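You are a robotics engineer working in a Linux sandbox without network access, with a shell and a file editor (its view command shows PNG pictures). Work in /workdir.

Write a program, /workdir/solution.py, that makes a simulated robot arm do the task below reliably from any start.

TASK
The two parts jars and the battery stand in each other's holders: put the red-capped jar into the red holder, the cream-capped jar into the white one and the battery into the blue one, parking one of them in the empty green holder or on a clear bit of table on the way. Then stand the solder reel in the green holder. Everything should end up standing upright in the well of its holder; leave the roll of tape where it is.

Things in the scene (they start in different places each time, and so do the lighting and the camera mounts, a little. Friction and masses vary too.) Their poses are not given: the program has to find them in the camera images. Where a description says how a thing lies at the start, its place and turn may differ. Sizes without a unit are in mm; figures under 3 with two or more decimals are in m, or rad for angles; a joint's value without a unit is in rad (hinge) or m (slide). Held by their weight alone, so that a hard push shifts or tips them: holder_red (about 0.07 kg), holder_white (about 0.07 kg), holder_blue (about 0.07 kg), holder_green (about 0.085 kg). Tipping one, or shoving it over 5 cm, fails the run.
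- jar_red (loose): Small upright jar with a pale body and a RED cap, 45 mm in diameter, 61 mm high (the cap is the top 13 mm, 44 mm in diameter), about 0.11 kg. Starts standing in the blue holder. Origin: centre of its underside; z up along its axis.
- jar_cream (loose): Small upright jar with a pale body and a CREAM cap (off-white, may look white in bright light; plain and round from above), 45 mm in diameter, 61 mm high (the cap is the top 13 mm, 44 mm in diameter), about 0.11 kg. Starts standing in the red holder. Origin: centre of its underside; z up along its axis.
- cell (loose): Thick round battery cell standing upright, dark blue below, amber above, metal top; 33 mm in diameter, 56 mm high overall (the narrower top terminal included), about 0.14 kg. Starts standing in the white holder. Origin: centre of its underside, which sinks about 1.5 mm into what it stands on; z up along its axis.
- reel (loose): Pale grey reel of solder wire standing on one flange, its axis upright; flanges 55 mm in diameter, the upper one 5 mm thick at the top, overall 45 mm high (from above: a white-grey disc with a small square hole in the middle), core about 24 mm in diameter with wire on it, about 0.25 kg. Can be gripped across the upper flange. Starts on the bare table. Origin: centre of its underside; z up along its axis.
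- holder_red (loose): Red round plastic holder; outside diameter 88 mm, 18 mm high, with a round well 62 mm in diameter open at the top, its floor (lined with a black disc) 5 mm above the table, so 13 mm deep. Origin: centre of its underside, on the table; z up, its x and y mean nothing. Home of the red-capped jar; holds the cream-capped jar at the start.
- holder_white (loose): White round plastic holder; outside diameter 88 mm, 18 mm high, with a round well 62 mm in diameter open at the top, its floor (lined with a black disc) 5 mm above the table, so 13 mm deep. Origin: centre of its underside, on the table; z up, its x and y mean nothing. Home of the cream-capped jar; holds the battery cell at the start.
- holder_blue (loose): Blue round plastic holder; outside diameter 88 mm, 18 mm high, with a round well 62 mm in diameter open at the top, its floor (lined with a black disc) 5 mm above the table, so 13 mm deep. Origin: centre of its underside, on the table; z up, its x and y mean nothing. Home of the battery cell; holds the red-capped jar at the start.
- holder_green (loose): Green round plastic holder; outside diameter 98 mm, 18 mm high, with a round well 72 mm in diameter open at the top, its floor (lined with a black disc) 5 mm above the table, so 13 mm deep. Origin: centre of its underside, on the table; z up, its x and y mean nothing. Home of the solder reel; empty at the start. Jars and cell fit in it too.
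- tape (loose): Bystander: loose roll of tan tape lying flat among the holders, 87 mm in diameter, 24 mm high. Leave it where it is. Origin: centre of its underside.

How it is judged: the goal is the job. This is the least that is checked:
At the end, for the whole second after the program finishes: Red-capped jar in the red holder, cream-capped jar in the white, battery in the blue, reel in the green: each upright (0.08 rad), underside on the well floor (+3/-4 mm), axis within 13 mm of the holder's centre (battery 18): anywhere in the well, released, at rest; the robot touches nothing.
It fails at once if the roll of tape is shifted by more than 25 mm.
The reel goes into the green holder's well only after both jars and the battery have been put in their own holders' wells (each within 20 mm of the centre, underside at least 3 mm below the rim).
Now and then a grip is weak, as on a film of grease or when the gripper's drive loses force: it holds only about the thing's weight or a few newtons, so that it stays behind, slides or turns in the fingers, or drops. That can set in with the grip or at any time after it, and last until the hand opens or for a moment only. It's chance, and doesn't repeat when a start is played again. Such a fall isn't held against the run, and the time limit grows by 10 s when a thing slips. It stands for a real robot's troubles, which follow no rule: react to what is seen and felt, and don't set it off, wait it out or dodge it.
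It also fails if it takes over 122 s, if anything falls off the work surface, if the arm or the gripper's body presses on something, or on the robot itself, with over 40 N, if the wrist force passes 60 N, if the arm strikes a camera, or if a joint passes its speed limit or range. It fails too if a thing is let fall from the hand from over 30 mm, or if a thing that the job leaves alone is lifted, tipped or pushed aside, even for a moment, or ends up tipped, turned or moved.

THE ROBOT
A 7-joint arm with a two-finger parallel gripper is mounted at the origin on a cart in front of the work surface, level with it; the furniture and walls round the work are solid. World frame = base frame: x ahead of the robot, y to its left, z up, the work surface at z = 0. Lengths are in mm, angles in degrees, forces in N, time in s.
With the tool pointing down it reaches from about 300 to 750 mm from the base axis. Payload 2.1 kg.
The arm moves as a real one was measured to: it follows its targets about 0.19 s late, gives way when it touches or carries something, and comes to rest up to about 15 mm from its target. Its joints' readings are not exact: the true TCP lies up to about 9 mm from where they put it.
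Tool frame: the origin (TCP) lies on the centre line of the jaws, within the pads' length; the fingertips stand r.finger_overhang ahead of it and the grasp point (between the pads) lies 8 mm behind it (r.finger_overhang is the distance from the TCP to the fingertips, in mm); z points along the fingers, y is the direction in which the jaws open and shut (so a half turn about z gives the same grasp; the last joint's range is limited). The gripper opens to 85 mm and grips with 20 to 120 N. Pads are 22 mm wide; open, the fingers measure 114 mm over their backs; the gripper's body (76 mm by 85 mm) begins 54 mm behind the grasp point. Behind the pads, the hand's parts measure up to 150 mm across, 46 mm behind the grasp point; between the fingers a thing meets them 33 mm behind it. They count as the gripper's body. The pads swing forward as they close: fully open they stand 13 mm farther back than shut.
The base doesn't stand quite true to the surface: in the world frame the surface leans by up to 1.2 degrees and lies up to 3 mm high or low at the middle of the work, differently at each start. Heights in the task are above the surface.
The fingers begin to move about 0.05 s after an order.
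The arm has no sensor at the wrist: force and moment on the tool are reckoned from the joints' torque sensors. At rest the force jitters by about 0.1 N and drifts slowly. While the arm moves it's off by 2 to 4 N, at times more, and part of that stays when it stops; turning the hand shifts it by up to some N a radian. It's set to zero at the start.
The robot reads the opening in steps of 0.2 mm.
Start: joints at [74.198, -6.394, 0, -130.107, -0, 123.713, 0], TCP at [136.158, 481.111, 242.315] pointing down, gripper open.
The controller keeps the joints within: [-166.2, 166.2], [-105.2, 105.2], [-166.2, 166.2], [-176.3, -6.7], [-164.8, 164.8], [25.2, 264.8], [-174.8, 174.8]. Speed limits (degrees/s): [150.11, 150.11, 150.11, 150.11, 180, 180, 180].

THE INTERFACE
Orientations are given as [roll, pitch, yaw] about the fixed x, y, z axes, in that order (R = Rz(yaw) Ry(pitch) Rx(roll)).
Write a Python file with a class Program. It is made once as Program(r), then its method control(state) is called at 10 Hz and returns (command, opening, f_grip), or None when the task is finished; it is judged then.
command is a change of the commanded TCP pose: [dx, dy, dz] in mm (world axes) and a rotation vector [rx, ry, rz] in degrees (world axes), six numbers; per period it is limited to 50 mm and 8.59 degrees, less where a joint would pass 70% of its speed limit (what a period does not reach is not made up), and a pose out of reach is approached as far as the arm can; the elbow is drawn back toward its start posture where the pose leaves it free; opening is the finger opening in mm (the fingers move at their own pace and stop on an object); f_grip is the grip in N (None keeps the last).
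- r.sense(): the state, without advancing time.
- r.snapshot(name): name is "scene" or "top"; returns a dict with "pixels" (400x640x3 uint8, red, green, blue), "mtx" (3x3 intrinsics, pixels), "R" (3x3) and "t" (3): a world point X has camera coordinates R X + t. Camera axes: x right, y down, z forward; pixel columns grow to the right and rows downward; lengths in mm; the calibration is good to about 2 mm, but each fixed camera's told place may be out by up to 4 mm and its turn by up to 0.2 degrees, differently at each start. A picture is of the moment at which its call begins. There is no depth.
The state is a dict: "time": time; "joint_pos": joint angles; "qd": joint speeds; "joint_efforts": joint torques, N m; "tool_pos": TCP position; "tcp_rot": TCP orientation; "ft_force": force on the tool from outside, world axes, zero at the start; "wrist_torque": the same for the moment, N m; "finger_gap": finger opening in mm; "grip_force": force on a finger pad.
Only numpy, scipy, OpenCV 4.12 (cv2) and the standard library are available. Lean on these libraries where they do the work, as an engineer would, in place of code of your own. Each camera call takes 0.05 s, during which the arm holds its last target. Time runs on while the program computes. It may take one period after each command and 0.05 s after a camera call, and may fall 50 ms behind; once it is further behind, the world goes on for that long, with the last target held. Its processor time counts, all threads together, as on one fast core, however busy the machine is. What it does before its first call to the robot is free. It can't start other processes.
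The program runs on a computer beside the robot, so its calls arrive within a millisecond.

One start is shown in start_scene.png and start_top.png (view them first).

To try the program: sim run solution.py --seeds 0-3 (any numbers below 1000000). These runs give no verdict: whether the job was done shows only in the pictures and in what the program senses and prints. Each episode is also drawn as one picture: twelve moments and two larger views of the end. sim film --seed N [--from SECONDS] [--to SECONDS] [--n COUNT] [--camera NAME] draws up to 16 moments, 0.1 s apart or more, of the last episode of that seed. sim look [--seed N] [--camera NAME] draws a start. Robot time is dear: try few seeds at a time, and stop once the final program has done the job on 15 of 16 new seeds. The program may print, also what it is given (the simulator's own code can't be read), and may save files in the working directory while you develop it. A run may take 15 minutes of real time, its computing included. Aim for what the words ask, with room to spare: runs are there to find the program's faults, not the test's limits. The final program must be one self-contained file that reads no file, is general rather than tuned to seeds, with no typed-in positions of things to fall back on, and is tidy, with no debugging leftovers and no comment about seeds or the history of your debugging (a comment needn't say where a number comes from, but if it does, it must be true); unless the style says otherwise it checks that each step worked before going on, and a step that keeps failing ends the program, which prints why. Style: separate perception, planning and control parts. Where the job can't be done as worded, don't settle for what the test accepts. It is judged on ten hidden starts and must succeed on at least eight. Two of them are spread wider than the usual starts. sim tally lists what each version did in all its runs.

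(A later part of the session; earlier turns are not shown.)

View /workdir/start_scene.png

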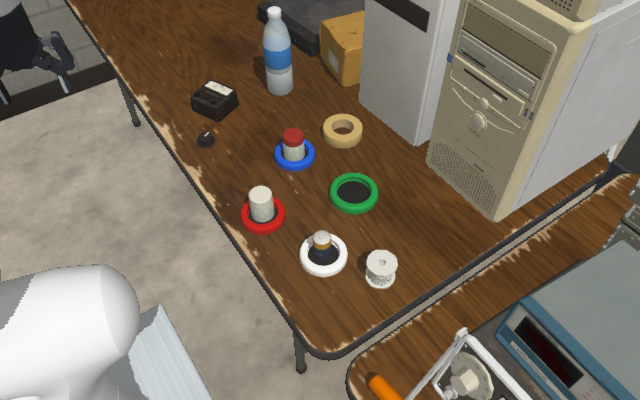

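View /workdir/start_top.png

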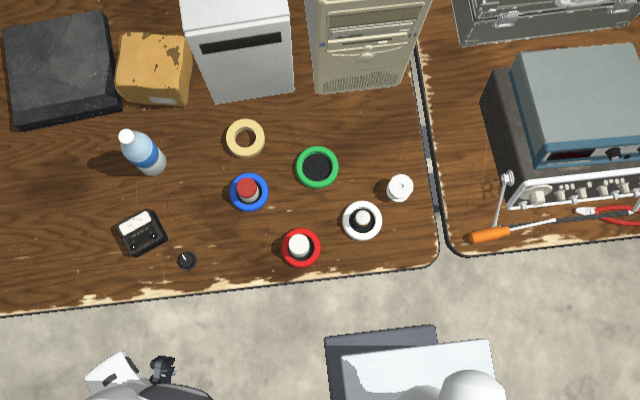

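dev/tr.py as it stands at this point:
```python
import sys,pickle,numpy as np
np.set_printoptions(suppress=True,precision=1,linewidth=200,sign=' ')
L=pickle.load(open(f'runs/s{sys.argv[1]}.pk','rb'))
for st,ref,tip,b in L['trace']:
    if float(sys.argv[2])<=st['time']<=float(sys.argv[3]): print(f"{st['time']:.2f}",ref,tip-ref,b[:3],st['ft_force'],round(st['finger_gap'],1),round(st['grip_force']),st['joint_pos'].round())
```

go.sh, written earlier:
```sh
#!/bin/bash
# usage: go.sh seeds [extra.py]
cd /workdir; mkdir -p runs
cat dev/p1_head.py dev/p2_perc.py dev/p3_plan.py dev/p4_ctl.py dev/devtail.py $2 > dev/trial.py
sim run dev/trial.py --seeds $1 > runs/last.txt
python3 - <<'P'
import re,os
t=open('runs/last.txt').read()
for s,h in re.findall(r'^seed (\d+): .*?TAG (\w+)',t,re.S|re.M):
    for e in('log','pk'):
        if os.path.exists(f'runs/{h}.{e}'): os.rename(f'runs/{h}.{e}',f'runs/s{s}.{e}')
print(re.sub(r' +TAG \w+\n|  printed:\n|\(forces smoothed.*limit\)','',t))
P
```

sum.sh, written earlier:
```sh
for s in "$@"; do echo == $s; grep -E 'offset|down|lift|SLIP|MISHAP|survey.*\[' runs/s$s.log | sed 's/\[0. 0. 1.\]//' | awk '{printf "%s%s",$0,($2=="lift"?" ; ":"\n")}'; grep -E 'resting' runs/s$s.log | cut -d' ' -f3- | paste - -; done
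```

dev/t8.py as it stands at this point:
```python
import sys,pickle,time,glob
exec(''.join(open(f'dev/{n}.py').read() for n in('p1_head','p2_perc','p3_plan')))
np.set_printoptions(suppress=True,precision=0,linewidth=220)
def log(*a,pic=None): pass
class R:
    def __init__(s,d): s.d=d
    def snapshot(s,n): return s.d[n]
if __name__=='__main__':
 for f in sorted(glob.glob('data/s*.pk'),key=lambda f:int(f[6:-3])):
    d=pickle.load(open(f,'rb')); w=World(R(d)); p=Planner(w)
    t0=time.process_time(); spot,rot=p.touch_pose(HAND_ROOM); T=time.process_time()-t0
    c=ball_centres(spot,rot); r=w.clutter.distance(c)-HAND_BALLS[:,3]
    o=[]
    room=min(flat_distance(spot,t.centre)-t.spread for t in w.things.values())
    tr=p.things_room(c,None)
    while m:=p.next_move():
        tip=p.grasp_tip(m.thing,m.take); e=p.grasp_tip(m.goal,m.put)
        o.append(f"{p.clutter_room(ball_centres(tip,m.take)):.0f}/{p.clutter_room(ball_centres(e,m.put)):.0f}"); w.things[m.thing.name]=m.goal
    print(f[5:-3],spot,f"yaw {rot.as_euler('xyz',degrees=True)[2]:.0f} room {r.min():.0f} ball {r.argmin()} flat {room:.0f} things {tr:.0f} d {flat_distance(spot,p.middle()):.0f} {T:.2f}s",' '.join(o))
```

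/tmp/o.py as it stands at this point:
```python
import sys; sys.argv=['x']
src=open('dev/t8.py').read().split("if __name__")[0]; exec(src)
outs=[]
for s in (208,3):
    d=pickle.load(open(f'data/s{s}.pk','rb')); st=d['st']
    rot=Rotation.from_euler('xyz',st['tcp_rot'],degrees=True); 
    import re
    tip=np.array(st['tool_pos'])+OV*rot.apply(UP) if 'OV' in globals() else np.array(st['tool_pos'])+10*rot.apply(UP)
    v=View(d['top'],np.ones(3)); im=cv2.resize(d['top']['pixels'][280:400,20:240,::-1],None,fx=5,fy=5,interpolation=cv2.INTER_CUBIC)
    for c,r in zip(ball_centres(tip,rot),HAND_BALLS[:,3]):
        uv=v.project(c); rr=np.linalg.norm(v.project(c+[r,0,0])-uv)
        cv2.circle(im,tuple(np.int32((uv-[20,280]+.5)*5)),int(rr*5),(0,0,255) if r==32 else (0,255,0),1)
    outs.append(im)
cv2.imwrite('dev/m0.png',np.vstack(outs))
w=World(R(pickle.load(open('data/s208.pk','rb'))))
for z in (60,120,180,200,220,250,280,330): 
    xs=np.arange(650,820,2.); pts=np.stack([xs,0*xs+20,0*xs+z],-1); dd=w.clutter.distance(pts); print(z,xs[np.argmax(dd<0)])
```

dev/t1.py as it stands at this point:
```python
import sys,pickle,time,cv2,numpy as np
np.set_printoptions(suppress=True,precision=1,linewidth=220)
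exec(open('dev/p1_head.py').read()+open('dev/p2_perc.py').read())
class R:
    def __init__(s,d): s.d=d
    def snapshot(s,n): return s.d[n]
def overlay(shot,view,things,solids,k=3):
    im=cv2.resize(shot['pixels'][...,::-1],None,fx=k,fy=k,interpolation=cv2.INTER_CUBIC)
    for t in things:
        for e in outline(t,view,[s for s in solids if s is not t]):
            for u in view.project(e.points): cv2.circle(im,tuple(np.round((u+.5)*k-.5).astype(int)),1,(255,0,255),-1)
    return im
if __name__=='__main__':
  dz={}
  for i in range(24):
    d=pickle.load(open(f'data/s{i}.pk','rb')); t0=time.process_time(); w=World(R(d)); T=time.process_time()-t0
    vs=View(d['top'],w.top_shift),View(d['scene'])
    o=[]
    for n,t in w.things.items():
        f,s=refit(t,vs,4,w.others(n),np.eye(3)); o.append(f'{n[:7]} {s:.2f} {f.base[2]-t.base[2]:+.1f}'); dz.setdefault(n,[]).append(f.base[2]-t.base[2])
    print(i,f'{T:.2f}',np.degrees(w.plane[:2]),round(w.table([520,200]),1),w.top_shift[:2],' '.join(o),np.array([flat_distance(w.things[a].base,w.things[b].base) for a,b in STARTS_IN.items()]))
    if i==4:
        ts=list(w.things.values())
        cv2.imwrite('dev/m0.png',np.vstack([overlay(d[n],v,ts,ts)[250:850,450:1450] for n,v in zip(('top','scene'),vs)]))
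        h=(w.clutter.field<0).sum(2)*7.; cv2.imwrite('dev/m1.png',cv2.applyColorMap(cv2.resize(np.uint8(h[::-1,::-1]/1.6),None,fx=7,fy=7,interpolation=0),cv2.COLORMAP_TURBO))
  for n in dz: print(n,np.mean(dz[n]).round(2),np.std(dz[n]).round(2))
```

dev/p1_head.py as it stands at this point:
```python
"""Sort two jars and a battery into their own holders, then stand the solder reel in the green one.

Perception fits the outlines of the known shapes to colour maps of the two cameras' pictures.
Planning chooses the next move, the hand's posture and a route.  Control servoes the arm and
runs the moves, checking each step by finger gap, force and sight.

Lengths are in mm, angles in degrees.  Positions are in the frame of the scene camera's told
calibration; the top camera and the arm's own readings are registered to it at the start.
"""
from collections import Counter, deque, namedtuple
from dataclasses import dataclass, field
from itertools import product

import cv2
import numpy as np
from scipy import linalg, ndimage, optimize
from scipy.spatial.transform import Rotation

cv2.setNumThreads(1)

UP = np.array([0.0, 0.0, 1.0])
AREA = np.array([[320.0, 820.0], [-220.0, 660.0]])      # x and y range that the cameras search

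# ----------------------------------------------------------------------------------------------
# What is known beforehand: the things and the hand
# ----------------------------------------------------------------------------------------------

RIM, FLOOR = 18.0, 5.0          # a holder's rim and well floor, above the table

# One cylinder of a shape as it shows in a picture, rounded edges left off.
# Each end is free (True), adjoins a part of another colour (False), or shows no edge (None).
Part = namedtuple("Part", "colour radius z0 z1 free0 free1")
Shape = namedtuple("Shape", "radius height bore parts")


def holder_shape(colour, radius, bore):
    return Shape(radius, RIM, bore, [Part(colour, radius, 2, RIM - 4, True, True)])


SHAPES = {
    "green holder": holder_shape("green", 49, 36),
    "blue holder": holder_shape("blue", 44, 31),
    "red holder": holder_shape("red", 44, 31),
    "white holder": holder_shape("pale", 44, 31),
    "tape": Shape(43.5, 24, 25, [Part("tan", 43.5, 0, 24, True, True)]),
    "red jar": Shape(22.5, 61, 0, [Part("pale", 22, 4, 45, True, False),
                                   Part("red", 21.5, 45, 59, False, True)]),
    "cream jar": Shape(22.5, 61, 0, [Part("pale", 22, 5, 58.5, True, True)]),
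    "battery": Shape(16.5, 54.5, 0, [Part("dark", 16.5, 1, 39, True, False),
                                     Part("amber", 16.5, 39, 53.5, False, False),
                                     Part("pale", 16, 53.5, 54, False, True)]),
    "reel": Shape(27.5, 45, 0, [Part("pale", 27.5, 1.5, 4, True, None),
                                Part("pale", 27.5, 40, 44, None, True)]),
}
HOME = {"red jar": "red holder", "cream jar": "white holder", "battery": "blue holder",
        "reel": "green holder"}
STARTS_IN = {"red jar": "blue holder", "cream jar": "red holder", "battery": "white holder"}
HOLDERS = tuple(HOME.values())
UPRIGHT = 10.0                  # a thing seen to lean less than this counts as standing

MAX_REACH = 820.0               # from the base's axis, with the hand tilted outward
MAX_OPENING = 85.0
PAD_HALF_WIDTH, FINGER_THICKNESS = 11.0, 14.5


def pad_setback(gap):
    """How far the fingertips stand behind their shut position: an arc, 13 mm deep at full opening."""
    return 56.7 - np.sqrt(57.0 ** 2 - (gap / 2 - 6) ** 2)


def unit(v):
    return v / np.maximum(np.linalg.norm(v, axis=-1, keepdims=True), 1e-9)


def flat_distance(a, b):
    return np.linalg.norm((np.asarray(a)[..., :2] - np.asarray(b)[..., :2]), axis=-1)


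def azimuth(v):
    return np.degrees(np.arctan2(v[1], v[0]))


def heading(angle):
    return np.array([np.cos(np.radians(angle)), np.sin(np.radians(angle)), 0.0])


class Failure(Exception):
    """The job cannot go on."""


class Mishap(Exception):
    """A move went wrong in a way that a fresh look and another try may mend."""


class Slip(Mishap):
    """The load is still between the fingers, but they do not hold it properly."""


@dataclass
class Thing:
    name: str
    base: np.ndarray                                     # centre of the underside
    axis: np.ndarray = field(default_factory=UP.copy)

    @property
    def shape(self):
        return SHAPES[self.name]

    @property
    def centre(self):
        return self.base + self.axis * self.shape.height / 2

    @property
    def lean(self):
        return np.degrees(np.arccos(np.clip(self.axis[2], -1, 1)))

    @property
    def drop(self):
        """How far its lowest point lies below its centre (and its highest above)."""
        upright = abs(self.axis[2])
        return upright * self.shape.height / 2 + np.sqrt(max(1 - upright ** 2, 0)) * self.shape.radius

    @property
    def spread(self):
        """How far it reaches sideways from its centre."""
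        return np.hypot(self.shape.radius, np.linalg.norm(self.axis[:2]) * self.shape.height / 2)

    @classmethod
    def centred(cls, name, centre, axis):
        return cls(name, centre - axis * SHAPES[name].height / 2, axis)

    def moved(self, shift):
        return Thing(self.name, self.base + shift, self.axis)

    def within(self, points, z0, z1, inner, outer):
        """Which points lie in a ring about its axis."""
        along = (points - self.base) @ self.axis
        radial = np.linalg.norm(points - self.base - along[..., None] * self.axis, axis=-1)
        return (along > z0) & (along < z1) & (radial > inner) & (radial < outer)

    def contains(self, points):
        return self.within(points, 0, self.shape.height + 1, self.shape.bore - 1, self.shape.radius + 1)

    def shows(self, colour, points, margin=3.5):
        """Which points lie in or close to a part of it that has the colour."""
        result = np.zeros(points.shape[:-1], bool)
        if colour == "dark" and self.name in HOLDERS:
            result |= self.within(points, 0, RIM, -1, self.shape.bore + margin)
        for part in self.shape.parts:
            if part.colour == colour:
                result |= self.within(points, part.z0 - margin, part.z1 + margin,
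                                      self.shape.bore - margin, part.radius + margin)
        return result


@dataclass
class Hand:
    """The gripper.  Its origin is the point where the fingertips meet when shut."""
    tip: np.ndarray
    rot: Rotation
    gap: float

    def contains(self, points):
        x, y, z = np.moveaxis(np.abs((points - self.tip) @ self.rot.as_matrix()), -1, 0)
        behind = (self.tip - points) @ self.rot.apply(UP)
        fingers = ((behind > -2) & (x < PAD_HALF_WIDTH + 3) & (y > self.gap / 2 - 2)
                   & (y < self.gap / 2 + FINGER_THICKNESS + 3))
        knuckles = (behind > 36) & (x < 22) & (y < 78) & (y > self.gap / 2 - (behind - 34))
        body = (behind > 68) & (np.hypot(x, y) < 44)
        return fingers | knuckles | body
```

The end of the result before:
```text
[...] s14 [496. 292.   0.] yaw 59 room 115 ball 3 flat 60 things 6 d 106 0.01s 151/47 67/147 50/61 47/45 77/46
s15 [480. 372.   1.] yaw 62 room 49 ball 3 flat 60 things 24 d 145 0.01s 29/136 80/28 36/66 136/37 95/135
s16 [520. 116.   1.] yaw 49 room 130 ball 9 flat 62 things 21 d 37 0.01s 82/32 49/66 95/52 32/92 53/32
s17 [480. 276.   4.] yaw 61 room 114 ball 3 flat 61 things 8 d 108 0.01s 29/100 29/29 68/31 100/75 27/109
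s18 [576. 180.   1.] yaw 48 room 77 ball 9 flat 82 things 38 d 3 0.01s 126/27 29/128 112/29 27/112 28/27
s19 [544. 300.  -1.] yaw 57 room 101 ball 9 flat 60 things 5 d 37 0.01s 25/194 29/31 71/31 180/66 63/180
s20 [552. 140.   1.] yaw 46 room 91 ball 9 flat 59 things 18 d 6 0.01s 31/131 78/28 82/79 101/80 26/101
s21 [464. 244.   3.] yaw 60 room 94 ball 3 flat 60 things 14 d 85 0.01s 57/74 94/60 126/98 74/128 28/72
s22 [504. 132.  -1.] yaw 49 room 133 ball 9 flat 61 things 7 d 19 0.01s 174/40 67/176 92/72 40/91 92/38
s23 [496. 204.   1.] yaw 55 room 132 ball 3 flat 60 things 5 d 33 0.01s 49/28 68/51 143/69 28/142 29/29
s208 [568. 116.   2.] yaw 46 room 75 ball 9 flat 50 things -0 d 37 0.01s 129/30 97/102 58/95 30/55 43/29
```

```bash
cd /workdir && cat > dev/bump.py <<'E'

_tp = Planner.touch_pose
def _touch(self, hand_room):
    if hand_room == HAND_ROOM: return self.world.on_table(np.array([656., 52, 0])), posture(6, 0)
    return _tp(self, hand_room)
Planner.touch_pose = _touch
E
bash dev/go.sh 208 dev/bump.py; head -20 runs/s208.log
cat > dev/t9.py <<'E'
exec(open('dev/t8.py').read().split("if __name__")[0])
rng=np.random.default_rng(0)
for f in sorted(glob.glob('data/s*.pk')):
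    w=World(R(pickle.load(open(f,'rb')))); p=Planner(w)
    for n in w.things: w.things[n]=w.things[n].moved(np.array([30.,0,0]))
    near=min((w.clutter.distance(w.things[n].base[None]+10*UP)[0]-w.things[n].shape.radius,n) for n in (*HOLDERS,'reel'))
    spot,rot=p.touch_pose(HAND_ROOM); o=[f'{p.clutter_room(ball_centres(spot,rot)):.0f}']
    u=np.linspace(0,1,25)[:,None]; last,lr=spot,rot
    while m:=p.next_move():
        tip=p.grasp_tip(m.thing,m.take); e=p.grasp_tip(m.goal,m.put)
        a=lambda q:w.on_table(q)+82*UP
        p0,_=p.route(a(last),lr,a(tip),m.take); p1,h=p.route(tip,m.take,e,m.put,m.thing)
        r0=p.clutter_room(ball_centres(p0,turning(lr,m.take)(u))).min(); r1=p.clutter_room(ball_centres(p1,turning(m.take,m.put)(u))).min()
        o.append(f"{r0:.0f}/{r1:.0f}"); w.things[m.thing.name]=m.goal; last,lr=e,m.put
    print(f[5:-3],f'{near[0]:.0f} {near[1]}',' '.join(o))
E
python3 dev/t9.py
```

```text
seed 208: ran (103.48 s, 0.88 s of it while the program computed)
  peaks : {'wrist_N': 19.9, 'joint_speed': 0.34}
    3.3 s: the hand ran into something; backing off.
    14.7 s: the battery slides in the fingers; putting it down.
    20.2 s: the battery slides in the fingers; putting it down.
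    42.1 s: the grip on the cream jar is slack; putting it down.
    Done: everything stands in its holder.
seed 208 drawn, picture: /workdir/pics/film_71_208.png
1 run

3.9   settled [ 4.8  4.3 -6.1]
6.0   settled [-3.2 -0.5  1.8]
8.4   contact 10.65 [0.9 0.1 0. ] 0.59
8.6 tips [1.3 5.3 0. ] 0.74
8.6 offset [448.   44.    1.3] [1.3 5.3 2. ]
9.7   settled [5.7 3.  5.5]
9.7 MOVE battery [549.7 285.7  10.1] [657.4 160.1   7.3] [-15.  55.] [-15.  30.] 16.75
12.4   settled [ 3.5  2.9 -0.4]
14.3   settled [2.9 1.2 0.8]
14.7 gap 31.46 59.85
14.7   holder white holder [-0.1 -0.3  0. ] 0.79
14.7 resting battery [-6.5  4.5  0. ] 0.02
14.7    g 31.46 59.85 [-0.1  0.7  2.7] 0.00
14.7 held battery -7.67 -7.56 0.35
14.7 SLIP the battery slides in the fingers
14.7 refuge [550.9 284.9  10.1] [-0.2  3.7  8.4]
14.9   settled [2.8 1.5 0.8]
14.9 held battery -3.00 -5.89 0.11
15.2 down False [ 3.  -2.2 -7.5] [0.3 0.4 1.6] 0.00
17.3   settled [2.8 1.3 2.6]
s0 42 red holder 86 79/79 76/52 41/29 73/31 43/58
s1 14 blue holder 109 75/27 27/76 28/28 70/28 28/27
s10 37 red holder 91 28/28 31/31 50/31 31/26 41/46
s11 26 green holder 102 68/29 39/40 30/25 52/26 29/28
s12 46 blue holder 69 83/58 68/55 35/30 68/28 35/68
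s13 5 reel 139 104/68 68/78 46/46 68/48 16/16
s14 34 green holder 124 120/47 37/37 39/39 43/44 44/46
s15 38 white holder 62 31/31 73/29 29/47 47/41 45/86
s16 41 green holder 98 79/30 30/36 36/47 30/30 107/29
s17 29 reel 132 72/44 29/24 74/29 29/71 22/22
s18 16 reel 55 55/28 28/30 133/30 28/28 59/25
s19 10 red holder 76 41/28 26/26 46/28 28/75 51/51
s2 63 green holder 113 150/46 55/56 29/29 64/29 29/46
s20 11 white holder 59 27/27 118/29 29/53 71/56 56/24
s208 11 green holder 82 110/26 26/72 56/55 26/26 80/29
s21 63 reel 111 44/44 73/43 43/68 68/71 30/30
s22 30 green holder 100 100/37 38/67 63/63 38/38 59/36
s23 55 green holder 123 105/49 38/38 106/39 39/49 29/29
s3 37 green holder 78 78/30 30/58 31/31 30/30 42/29
s4 10 reel 129 129/45 26/30 87/31 28/31 23/23
s5 37 white holder 52 32/28 78/29 30/47 79/42 51/30
s6 51 reel 46 82/100 54/48 44/28 51/44 28/28
s7 19 red holder 177 96/25 24/30 74/28 26/32 103/31
s8 60 white holder 47 76/54 54/66 92/81 54/54 29/29
s9 28 red holder 99 76/75 23/23 34/23 24/28 28/93
```

```bash
cd /workdir && sed -n 8,75p runs/s208.log; cat dev/pics.py; python3 dev/pics.py 208 battery 14 28; sed -n '/def sight_resting/,$p' dev/p2_perc.py; sim film --seed 208 --from 14 --to 27 --n 6
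```

View /workdir/dev/m0.png

```text
12.4   settled [ 3.5  2.9 -0.4]
14.3   settled [2.9 1.2 0.8]
14.7 gap 31.46 59.85
14.7   holder white holder [-0.1 -0.3  0. ] 0.79
14.7 resting battery [-6.5  4.5  0. ] 0.02
14.7    g 31.46 59.85 [-0.1  0.7  2.7] 0.00
14.7 held battery -7.67 -7.56 0.35
14.7 SLIP the battery slides in the fingers
14.7 refuge [550.9 284.9  10.1] [-0.2  3.7  8.4]
14.9   settled [2.8 1.5 0.8]
14.9 held battery -3.00 -5.89 0.11
15.2 down False [ 3.  -2.2 -7.5] [0.3 0.4 1.6] 0.00
17.3   settled [2.8 1.3 2.6]
17.3   holder white holder [-0.1 -0.1  0. ] 0.78
17.3 resting battery [-2.7  2.7  0. ] 0.63
17.3 MOVE battery [548.2 287.6  10.1] [657.4 160.1   7.3] [-15.  55.] [-15.  30.] 16.75
17.7   settled [-3.3 -1.1  0.6]
19.6   settled [1.3 0.8 0.4]
20.0 gap 31.46 59.98
20.0   holder white holder [-0.1 -0.3  0. ] 0.79
20.0 resting battery [-6.5  4.5  0. ] 0.01
20.0    g 31.46 59.98 [-0.6  0.5  3.4] 0.00
20.0 held battery -7.67 -7.67 0.30
20.0 height 36.00
20.2    g 32.50 17.84 [0.6 0.5 1.1] 0.00
20.2 held battery -7.67 -7.67 0.30
20.2 SLIP the battery slides in the fingers
20.2 refuge [549.  287.1  10.1] [-1.6  2.7  6.1]
20.4   settled [1.4 0.6 0. ]
20.4 held battery -0.11 -6.11 0.11
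20.6 down False [ 3.  -2.1 -7.8] [0.2 0.6 0.5] 0.00
22.7   settled [1.  1.9 2.5]
22.7   holder white holder [ 0.  -0.1  0. ] 0.78
22.7 resting battery [-2.1  1.9  0. ] 0.61
22.7 MOVE battery [546.8 289.   10.1] [657.4 160.1   7.3] [-15.  55.] [-15.  30.] 16.76
24.0   settled [-2.4 -1.   0.2]
25.9   settled [2.1 0.8 0.2]
26.3 gap 31.46 59.97
26.3   holder white holder [-0.1 -0.3  0. ] 0.79
26.3 resting battery [-6.5  4.5  0. ] 0.08
26.3    g 31.46 59.97 [-0.9  0.1  1.2] 0.00
26.3 held battery -3.89 -7.67 0.25
26.3 height 36.00
26.5    g 31.46 59.96 [-0.5  0.3 -0.1] 0.00
26.5 held battery -3.89 -7.67 0.25
26.6    g 31.46 59.96 [-0.4  0.3 -0.2] 0.00
26.6 held battery -3.89 -7.67 0.25
26.8    g 31.46 59.96 [-0.2  0.3 -0.5] 0.00
26.8 held battery -7.67 -7.67 0.26
26.9    g 31.46 59.72 [-0.5  0.1 -3. ] 0.00
26.9 held battery -7.67 -7.67 0.22
27.1    g 31.46 59.63 [ 0.1  0.  -2.6] 0.00
27.1 held battery -3.89 -3.89 0.08
27.2    g 31.46 59.60 [ 0.4  0.6 -3.1] 0.00
27.2 held battery -2.78 0.56 0.00
27.4    g 31.46 59.60 [-0.1  0.2 -1.2] 0.00
27.4 held battery 1.33 -0.33 0.41
27.5    g 31.46 59.60 [ 0.2  0.6 -1.9] -0.33
27.5 held battery 0.78 -0.33 0.57
27.5   settled [ 2.6  2.5 -2.4]
27.7    g 31.46 59.60 [ 0.8  0.8 -1.3] -0.67
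27.7 held battery 0.78 -0.33 0.51
27.8    g 31.46 59.60 [ 1.   0.7 -1.3] -1.00
27.8 held battery 0.44 -0.33 0.48
28.0    g 31.46 59.60 [ 0.1  1.8 -2.1] -1.33
28.0 held battery 0.11 -0.33 0.48
28.1    g 31.46 59.60 [-0.9  0.8 -1.1] -1.67
28.1 held battery 0.56 -0.33 0.63
import sys,pickle,cv2,numpy as np,re
L=pickle.load(open(f'runs/s{sys.argv[1]}.pk','rb')); pat=sys.argv[2] if len(sys.argv)>2 else '.'
t0,t1=(map(float,sys.argv[3:5]) if len(sys.argv)>4 else (0,999))
T=[]
for s,px,uv in L['pics']:
    if not re.search(pat,s) or not t0<=float(s.split()[0])<=t1: continue
    c=np.array([37.,37.]); px=cv2.imdecode(px,1); k=4; im=cv2.resize(cv2.getRectSubPix(px[...,::-1].copy(),(75,75),tuple(c)),None,fx=k,fy=k,interpolation=cv2.INTER_CUBIC)
    for u in uv: cv2.circle(im,tuple(np.round((u-c+37.5)*k-.5).astype(int)),1,(255,0,255),-1)
    cv2.putText(im,s[:42],(2,12),0,.42,(0,255,255)); T.append(im)
T=T[:30]
while len(T)%6: T.append(T[0]*0)
cv2.imwrite('dev/m0.png',np.vstack([np.hstack(T[i:i+6]) for i in range(0,len(T),6)]))
    def sight_resting(self, thing, hand, reach, directions=LEVEL):
        """Refit a thing of known height, and a holder under it, with the hand about; None if not seen."""
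        if self.blind(hand.tip, hand.rot.apply(UP)):
            return None
        view = self.scene_view()
        for holder in self.neighbours(thing.name, thing.base, 45):
            if holder.name in HOLDERS:
                solids = [hand, thing, *self.neighbours(holder.name, holder.base)]
                seen, score = refit(holder, [view], 14, solids)
                log('  holder', holder.name, seen.base - holder.base, score)
                if score > .45 and flat_distance(seen.base, holder.base) > 1.5:
                    self.things[holder.name] = seen
        solids = [hand, *self.neighbours(thing.name, thing.base)]
        seen, score = refit(thing, [view], reach, solids, directions)
        log('resting', thing.name, seen.base - thing.base, score, pic=(view, outline(seen, view, solids), 0))
        return seen if score > MIN_SCORE else None


picture: /workdir/pics/part_6_208.png
```

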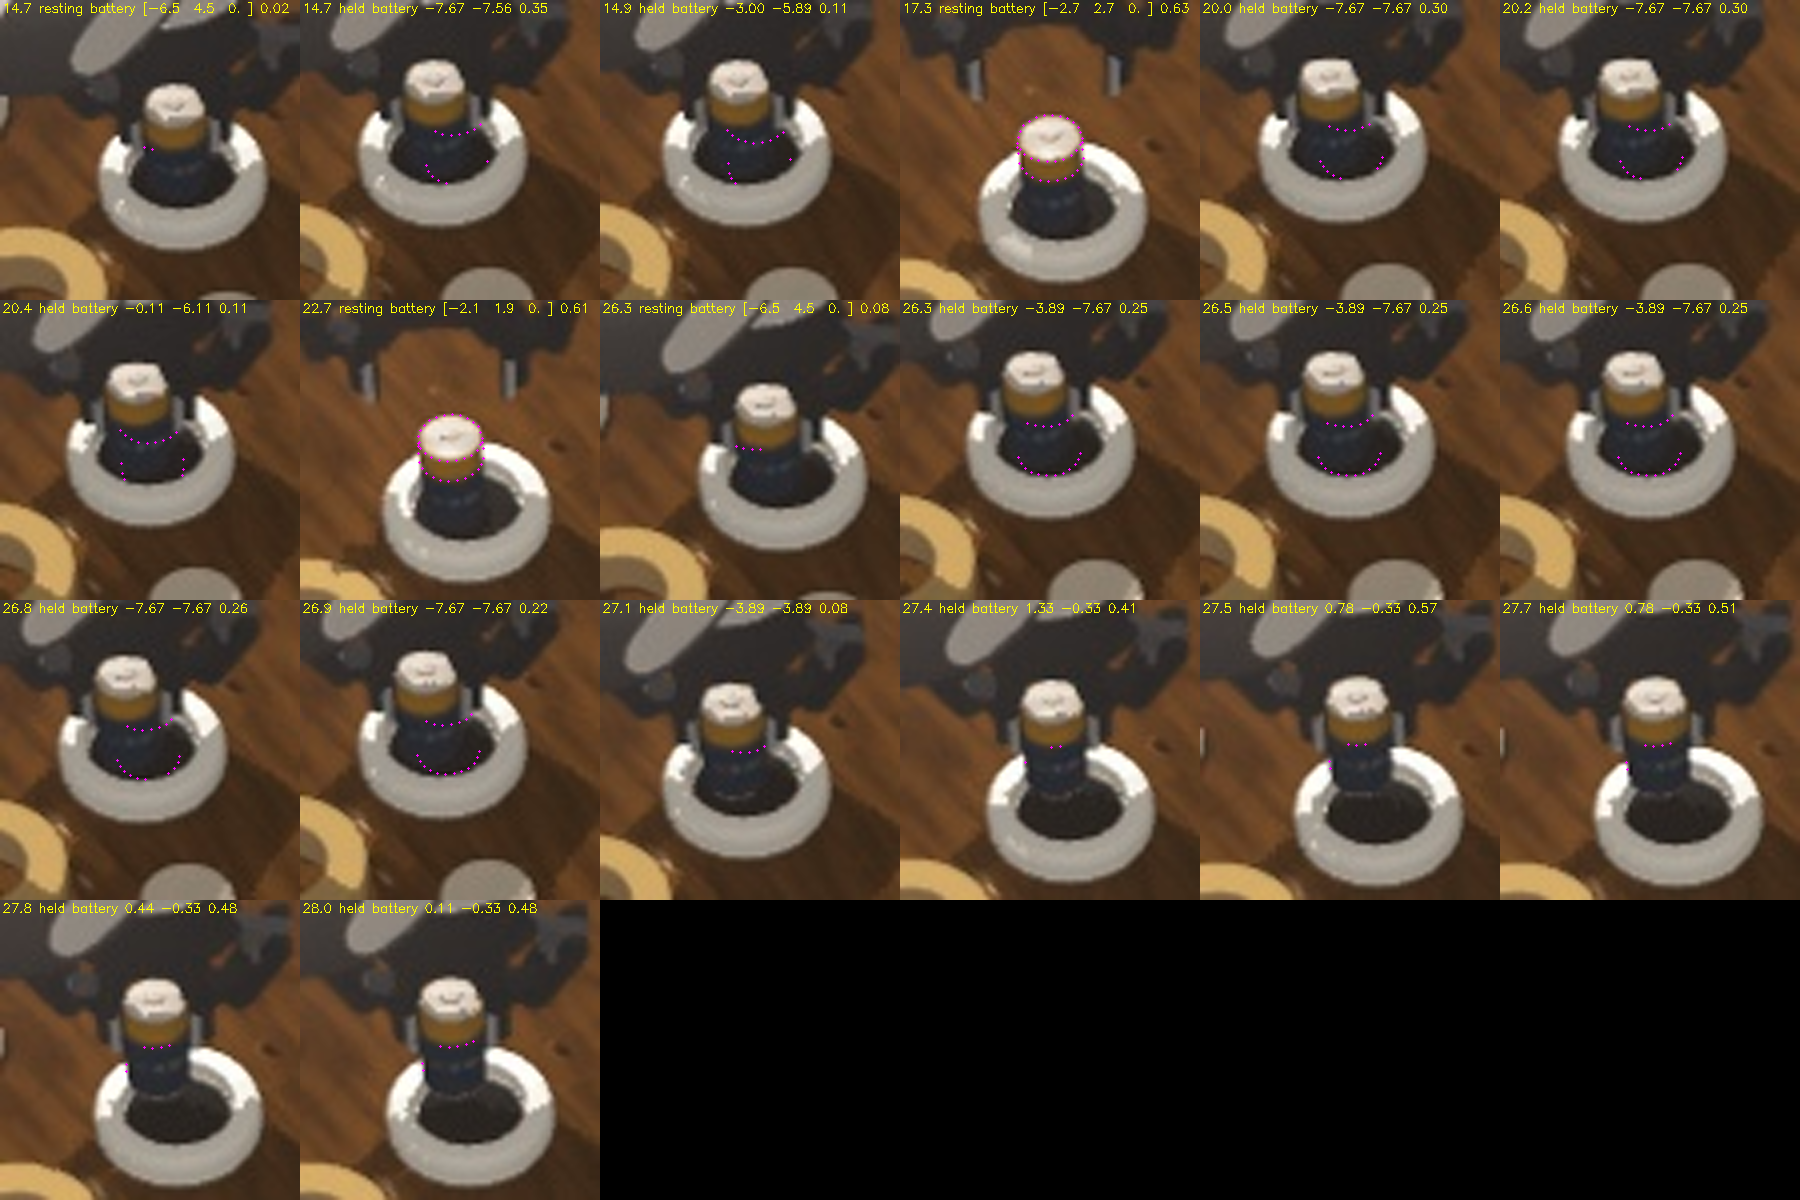

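```bash
cd /workdir && sed -n '/def find_fingertips/,/def sight_resting/p' dev/p2_perc.py; cat > /tmp/o.py <<'E'
exec(open('dev/t8.py').read().split("if __name__")[0])
d=pickle.load(open('data/s208.pk','rb')); w=World(R(d)); p=Planner(w)
th=w.things['battery']; print(w.scene_eye, th.base); s=unit(w.scene_eye-th.centre); print('elev',np.degrees(np.arcsin(s[2])), azimuth(-s))
v=View(d['scene'],w.scene_gain)
for tilt in (0,5,10,15,20):
    rot=posture(55,tilt); tip=p.grasp_tip(th,rot); h=Hand(tip,rot,31.5)
    print(tilt,'angle',np.degrees(np.arccos(-s@rot.apply(UP))).round(),w.blind(tip,rot.apply(UP)),[(e.colour,len(e.points)) for e in outline(th,v,[h])], (th.base+54*UP-tip)@rot.as_matrix())
E
python3 /tmp/o.py; grep -h MOVE runs/s*.log | grep -o '\[-\?[0-9 .-]*\] \[-\?[0-9 .-]*\] [0-9.]*$' | awk '{print $1,$2}' | tr -d '[' | awk '{print $1}' | sort | uniq -c
```

```bash
cd /workdir && sim film --seed 208 --from 26.3 --to 27.8 --n 2 --camera scene
```

```text
    def find_fingertips(self, hand):
        """How far the shut fingertips, resting on the table, are from where the arm reckons them."""
        view = self.scene_view()
        x, y, z = hand.rot.as_matrix().T
        front = -x * np.sign(x @ (hand.tip - view.eye))
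        across, along = np.linspace(-9, 9, 8)[:, None], np.linspace(4, 24, 5)[:, None]
        downward = unit(np.cross(y, view.eye - hand.tip))
        points = [hand.tip + PAD_HALF_WIDTH * front + across * y]
        normals = [np.tile(downward * np.sign(downward @ z), (len(across), 1))]
        for sign in (-1, 1):
            points.append(hand.tip + sign * FINGER_THICKNESS * y - along * z)
            normals.append(np.tile(sign * y, (len(along), 1)))
        edges = [Edge("wood", np.vstack(points), -np.vstack(normals))]
        shift, score = best_shift([(view, edges)], LEVEL, 22)
        log('tips', shift, score, pic=(view, edges, shift))
        return shift if score > .35 else None

    def blind(self, tip, pointing):
        """Whether the hand leans so far toward the scene camera that the arm may hide its fingers."""
        return np.sum(pointing * unit((tip - self.scene_eye) * [1, 1, 0]), axis=-1) > .42

    def sight_load(self, thing, hand, sags):
        """How far a held thing appears beside and above where it should be; None if it is not seen.

        It is also looked for lower down, by about each of the sags.
        """
        if self.blind(hand.tip, hand.rot.apply(UP)):
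            return None
        view = self.scene_view()
        directions = [unit(np.cross(UP, thing.base - view.eye)), UP]
        solids = [hand, *self.neighbours(thing.name, thing.base, 180)]
        seen, score = refit(thing, [view], 4, solids, directions)
        for sag in sags:
            lower, lower_score = refit(thing.moved(-sag * UP), [view], (4, 10), solids, directions)
            if lower_score > max(score + .15, .35):
                seen, score = lower, lower_score
        log('held', thing.name, (seen.base - thing.base) @ directions[0], (seen.base - thing.base)[2], score, pic=(view, outline(seen, view, solids), 0))
        return seen.base - thing.base if score > MIN_SCORE else None

    def sight_resting(self, thing, hand, reach, directions=LEVEL):
[ 138. -326.  819.] [550. 286.  10.]
elev 46.659749395412106 56.0640626160436
0 angle 43.0 False [('dark', 20), ('amber', 12), ('pale', 4)] [  0.   0. -34.]
5 angle 38.0 False [('dark', 20), ('amber', 8)] [  1.   0. -34.]
10 angle 33.0 False [('dark', 20), ('amber', 6)] [  2.  -0. -33.]
15 angle 28.0 False [('dark', 14)] [  4.  -0. -33.]
20 angle 23.0 False [('dark', 14)] [  5.  -0. -33.]
      8 -10.
     13 -15.
      2 -20.
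      1 -35.
      2 -45.
     22 -5.
      3 -55.
    117 0.
      1 10.
      1 15.
      1 35.
      3 45.
```

```text
picture: /workdir/pics/part_7_208.png
```

```bash
cd /workdir && python3 -c "
import cv2
im=cv2.imread('pics/part_7_208.png'); print(im.shape)
h,w=im.shape[:2]
cv2.imwrite('dev/m1.png',cv2.resize(im[:int(h*.65),int(w/3*.25):int(w/3*.75)],None,fx=4,fy=4,interpolation=cv2.INTER_CUBIC))"; python3 dev/tr.py 208 26.2 26.6; python3 -c "
import pickle
L=pickle.load(open('runs/s208.pk','rb'))
for st,*_ in L['trace']:
    if 26.2<st['time']<26.5: print(st['tcp_rot'],st['tool_pos'])"
```

View /workdir/dev/m1.png

```text
(450, 1200, 3)
26.29 [ 549.8  293.1   32.9] [ 2.3  1.1 -1. ] [ 0.5  1.8  0.6] [-0.9  0.1  1.2] 31.5 60 [  18.   27.    9. -124.   12.  164.  -41.]
26.49 [ 549.8  293.1   37.4] [ 2.3  1.1 -5.6] [-0.2  1.5  0.5] [-0.5  0.3 -0.1] 31.5 60 [  18.   27.    9. -124.   12.  164.  -41.]
[179.94432788 -15.1756623   54.96132532] [549.06403325 286.5529206   40.49255132]
[179.95125758 -15.18112607  54.96410768] [549.0689124  286.54120843  40.50367719]
```

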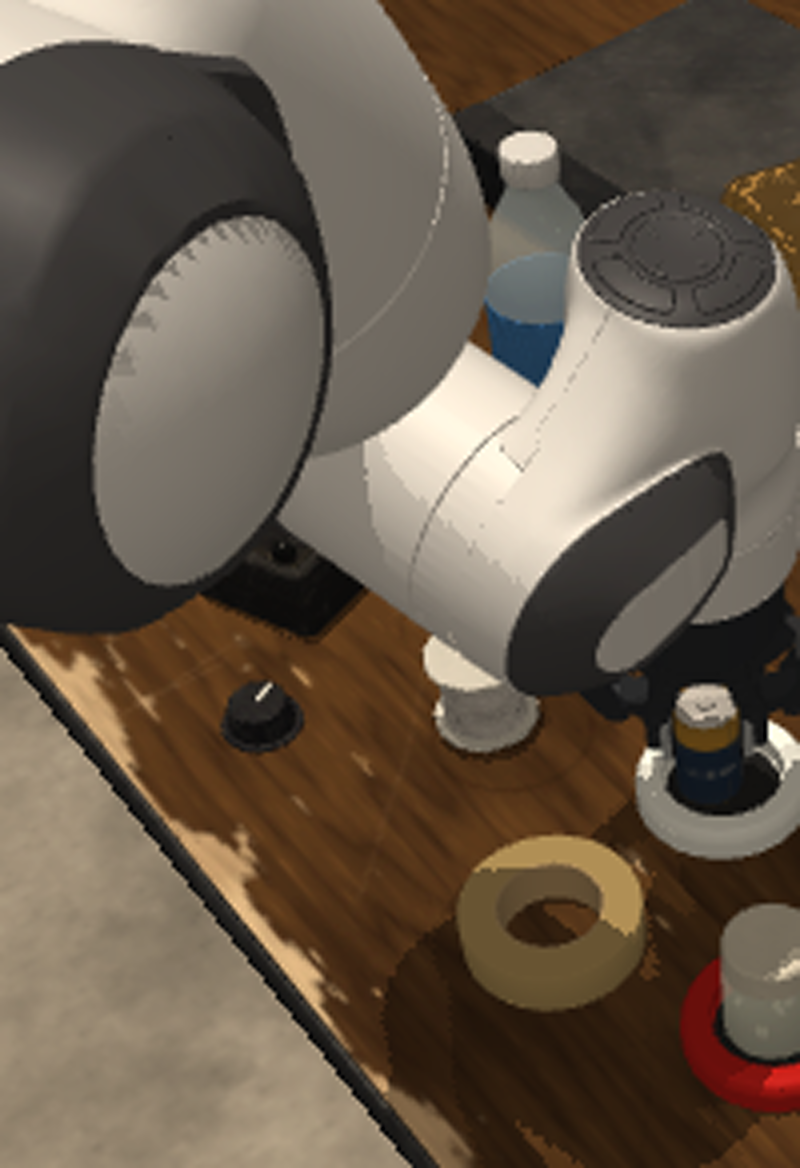

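```bash
cd /workdir && grep -n "\.contains(" dev/p[1-4]*.py; python3 - <<'E'
def sub(f,a,b):
    s=open(f).read(); assert s.count(a)==1,(f,a); open(f,'w').write(s.replace(a,b))
sub('dev/p1_head.py',"body = (behind > 68) & (np.hypot(x, y) < 44)","body = (behind > 90) & (np.hypot(x, y) < 40)")
sub('dev/p1_head.py','''    def contains(self, points):
        x, y, z = np.moveaxis(np.abs''','''    def contains(self, points):
        """Which points lie within the hand, as far as it blocks a camera's sight."""
        x, y, z = np.moveaxis(np.abs''')
sub('dev/p2_perc.py','''        return seen.base - thing.base if score > MIN_SCORE else None
''','''        underground = seen.base[2] < self.stood(thing.name, thing.base).base[2] - 5
        return seen.base - thing.base if score > MIN_SCORE and not underground else None
''')
E
python3 /tmp/o.py | head -7; bash dev/go.sh 208; bash dev/sum.sh 208; python3 dev/pics.py 208 'resting|tips'; cp dev/m0.png dev/m1.png; grep held runs/s208.log | awk '{n=NF; print $3, $(n-2),$(n-1),$n}' | awk '{c[$1]++; if($4<.3)l[$1]++; if($4>.3&&($3>1.5||$3<-1.5))j[$1]++} END{for(k in c)print k,c[k],"low",l[k]+0,"jump",j[k]+0}'
```

View /workdir/dev/m1.png

```text
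dev/p2_perc.py:68:                result &= ~solid.contains(points[:, None] + rays).any(axis=1)
dev/p2_perc.py:391:                   if not any(other.contains(guess.centre) for other in others if other.name in HOME)]
[ 138. -326.  819.] [550. 286.  10.]
elev 46.659749395412106 56.0640626160436
0 angle 43.0 False [('dark', 20), ('amber', 12), ('pale', 4)] [  0.   0. -34.]
5 angle 38.0 False [('dark', 20), ('amber', 10), ('pale', 2)] [  1.   0. -34.]
10 angle 33.0 False [('dark', 21), ('amber', 9), ('pale', 2)] [  2.  -0. -33.]
15 angle 28.0 False [('dark', 20), ('amber', 6)] [  4.  -0. -33.]
20 angle 23.0 False [('dark', 18), ('amber', 4)] [  5.  -0. -33.]
seed 208: ran (78.43 s, 0.93 s of it while the program computed)
  peaks : {'wrist_N': 8.03, 'joint_speed': 0.24}
    Done: everything stands in its holder.
seed 208 drawn, picture: /workdir/pics/film_72_208.png
1 run

== 208
6.9 offset [568. 116.   2.] [1.6 7.3 2.6]
17.6 lift 0.78 ; 19.0 down True [ 0.2 -0.   1.8] [-4.   0.4 10. ] 0.00
29.7 lift -0.00 ; 31.5 down True [ 1.2  0.3 -2.5] [-1.8  0.6  4.5] 0.00
42.5 lift -1.89 ; 44.1 down True [ 1.5  0.  -1.9] [-0.8 -0.8  5.1] 0.00
55.8 lift 0.44 ; 57.2 down True [0.2 0.1 1.3] [-3.8 -0.1 11.9] 0.00
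70.3 lift 2.00 ; 71.9 down True [1.4 0.4 3.8] [-1.4 -0.3  2.2] 0.00
76.5 survey red jar 0.69 [482.3 148.7   8. ]  red holder [ 1.5 -1.9]
76.5 survey cream jar 0.59 [551.1 283.   10.1]  white holder [1.8 0.8]
76.5 survey battery 0.72 [558.1  18.7   5.2]  blue holder [2.3 0.8]
76.5 survey reel 0.78 [660.9 162.3   7.3]  green holder [3.5 2.3]
battery [-0.5  0.4  0. ] 0.25	battery [2.2 2.  0. ] 0.68
cream jar [-0.2  0.1  0. ] 0.63	cream jar [2.1 0.7 0. ] 0.57
red jar [ 0.4 -0.5  0. ] 0.71	red jar [ 1.7 -1.2  0. ] 0.70
battery [ 0.8 -1.3  0. ] 0.26	battery [2.8 0.7 0. ] 0.66
reel [-1.2  0.6  0. ] 0.75	reel [4.2 2.1 0. ] 0.80
battery 74 low 38 jump 0
red 34 low 0 jump 0
cream 29 low 2 jump 0
reel 46 low 0 jump 0
```

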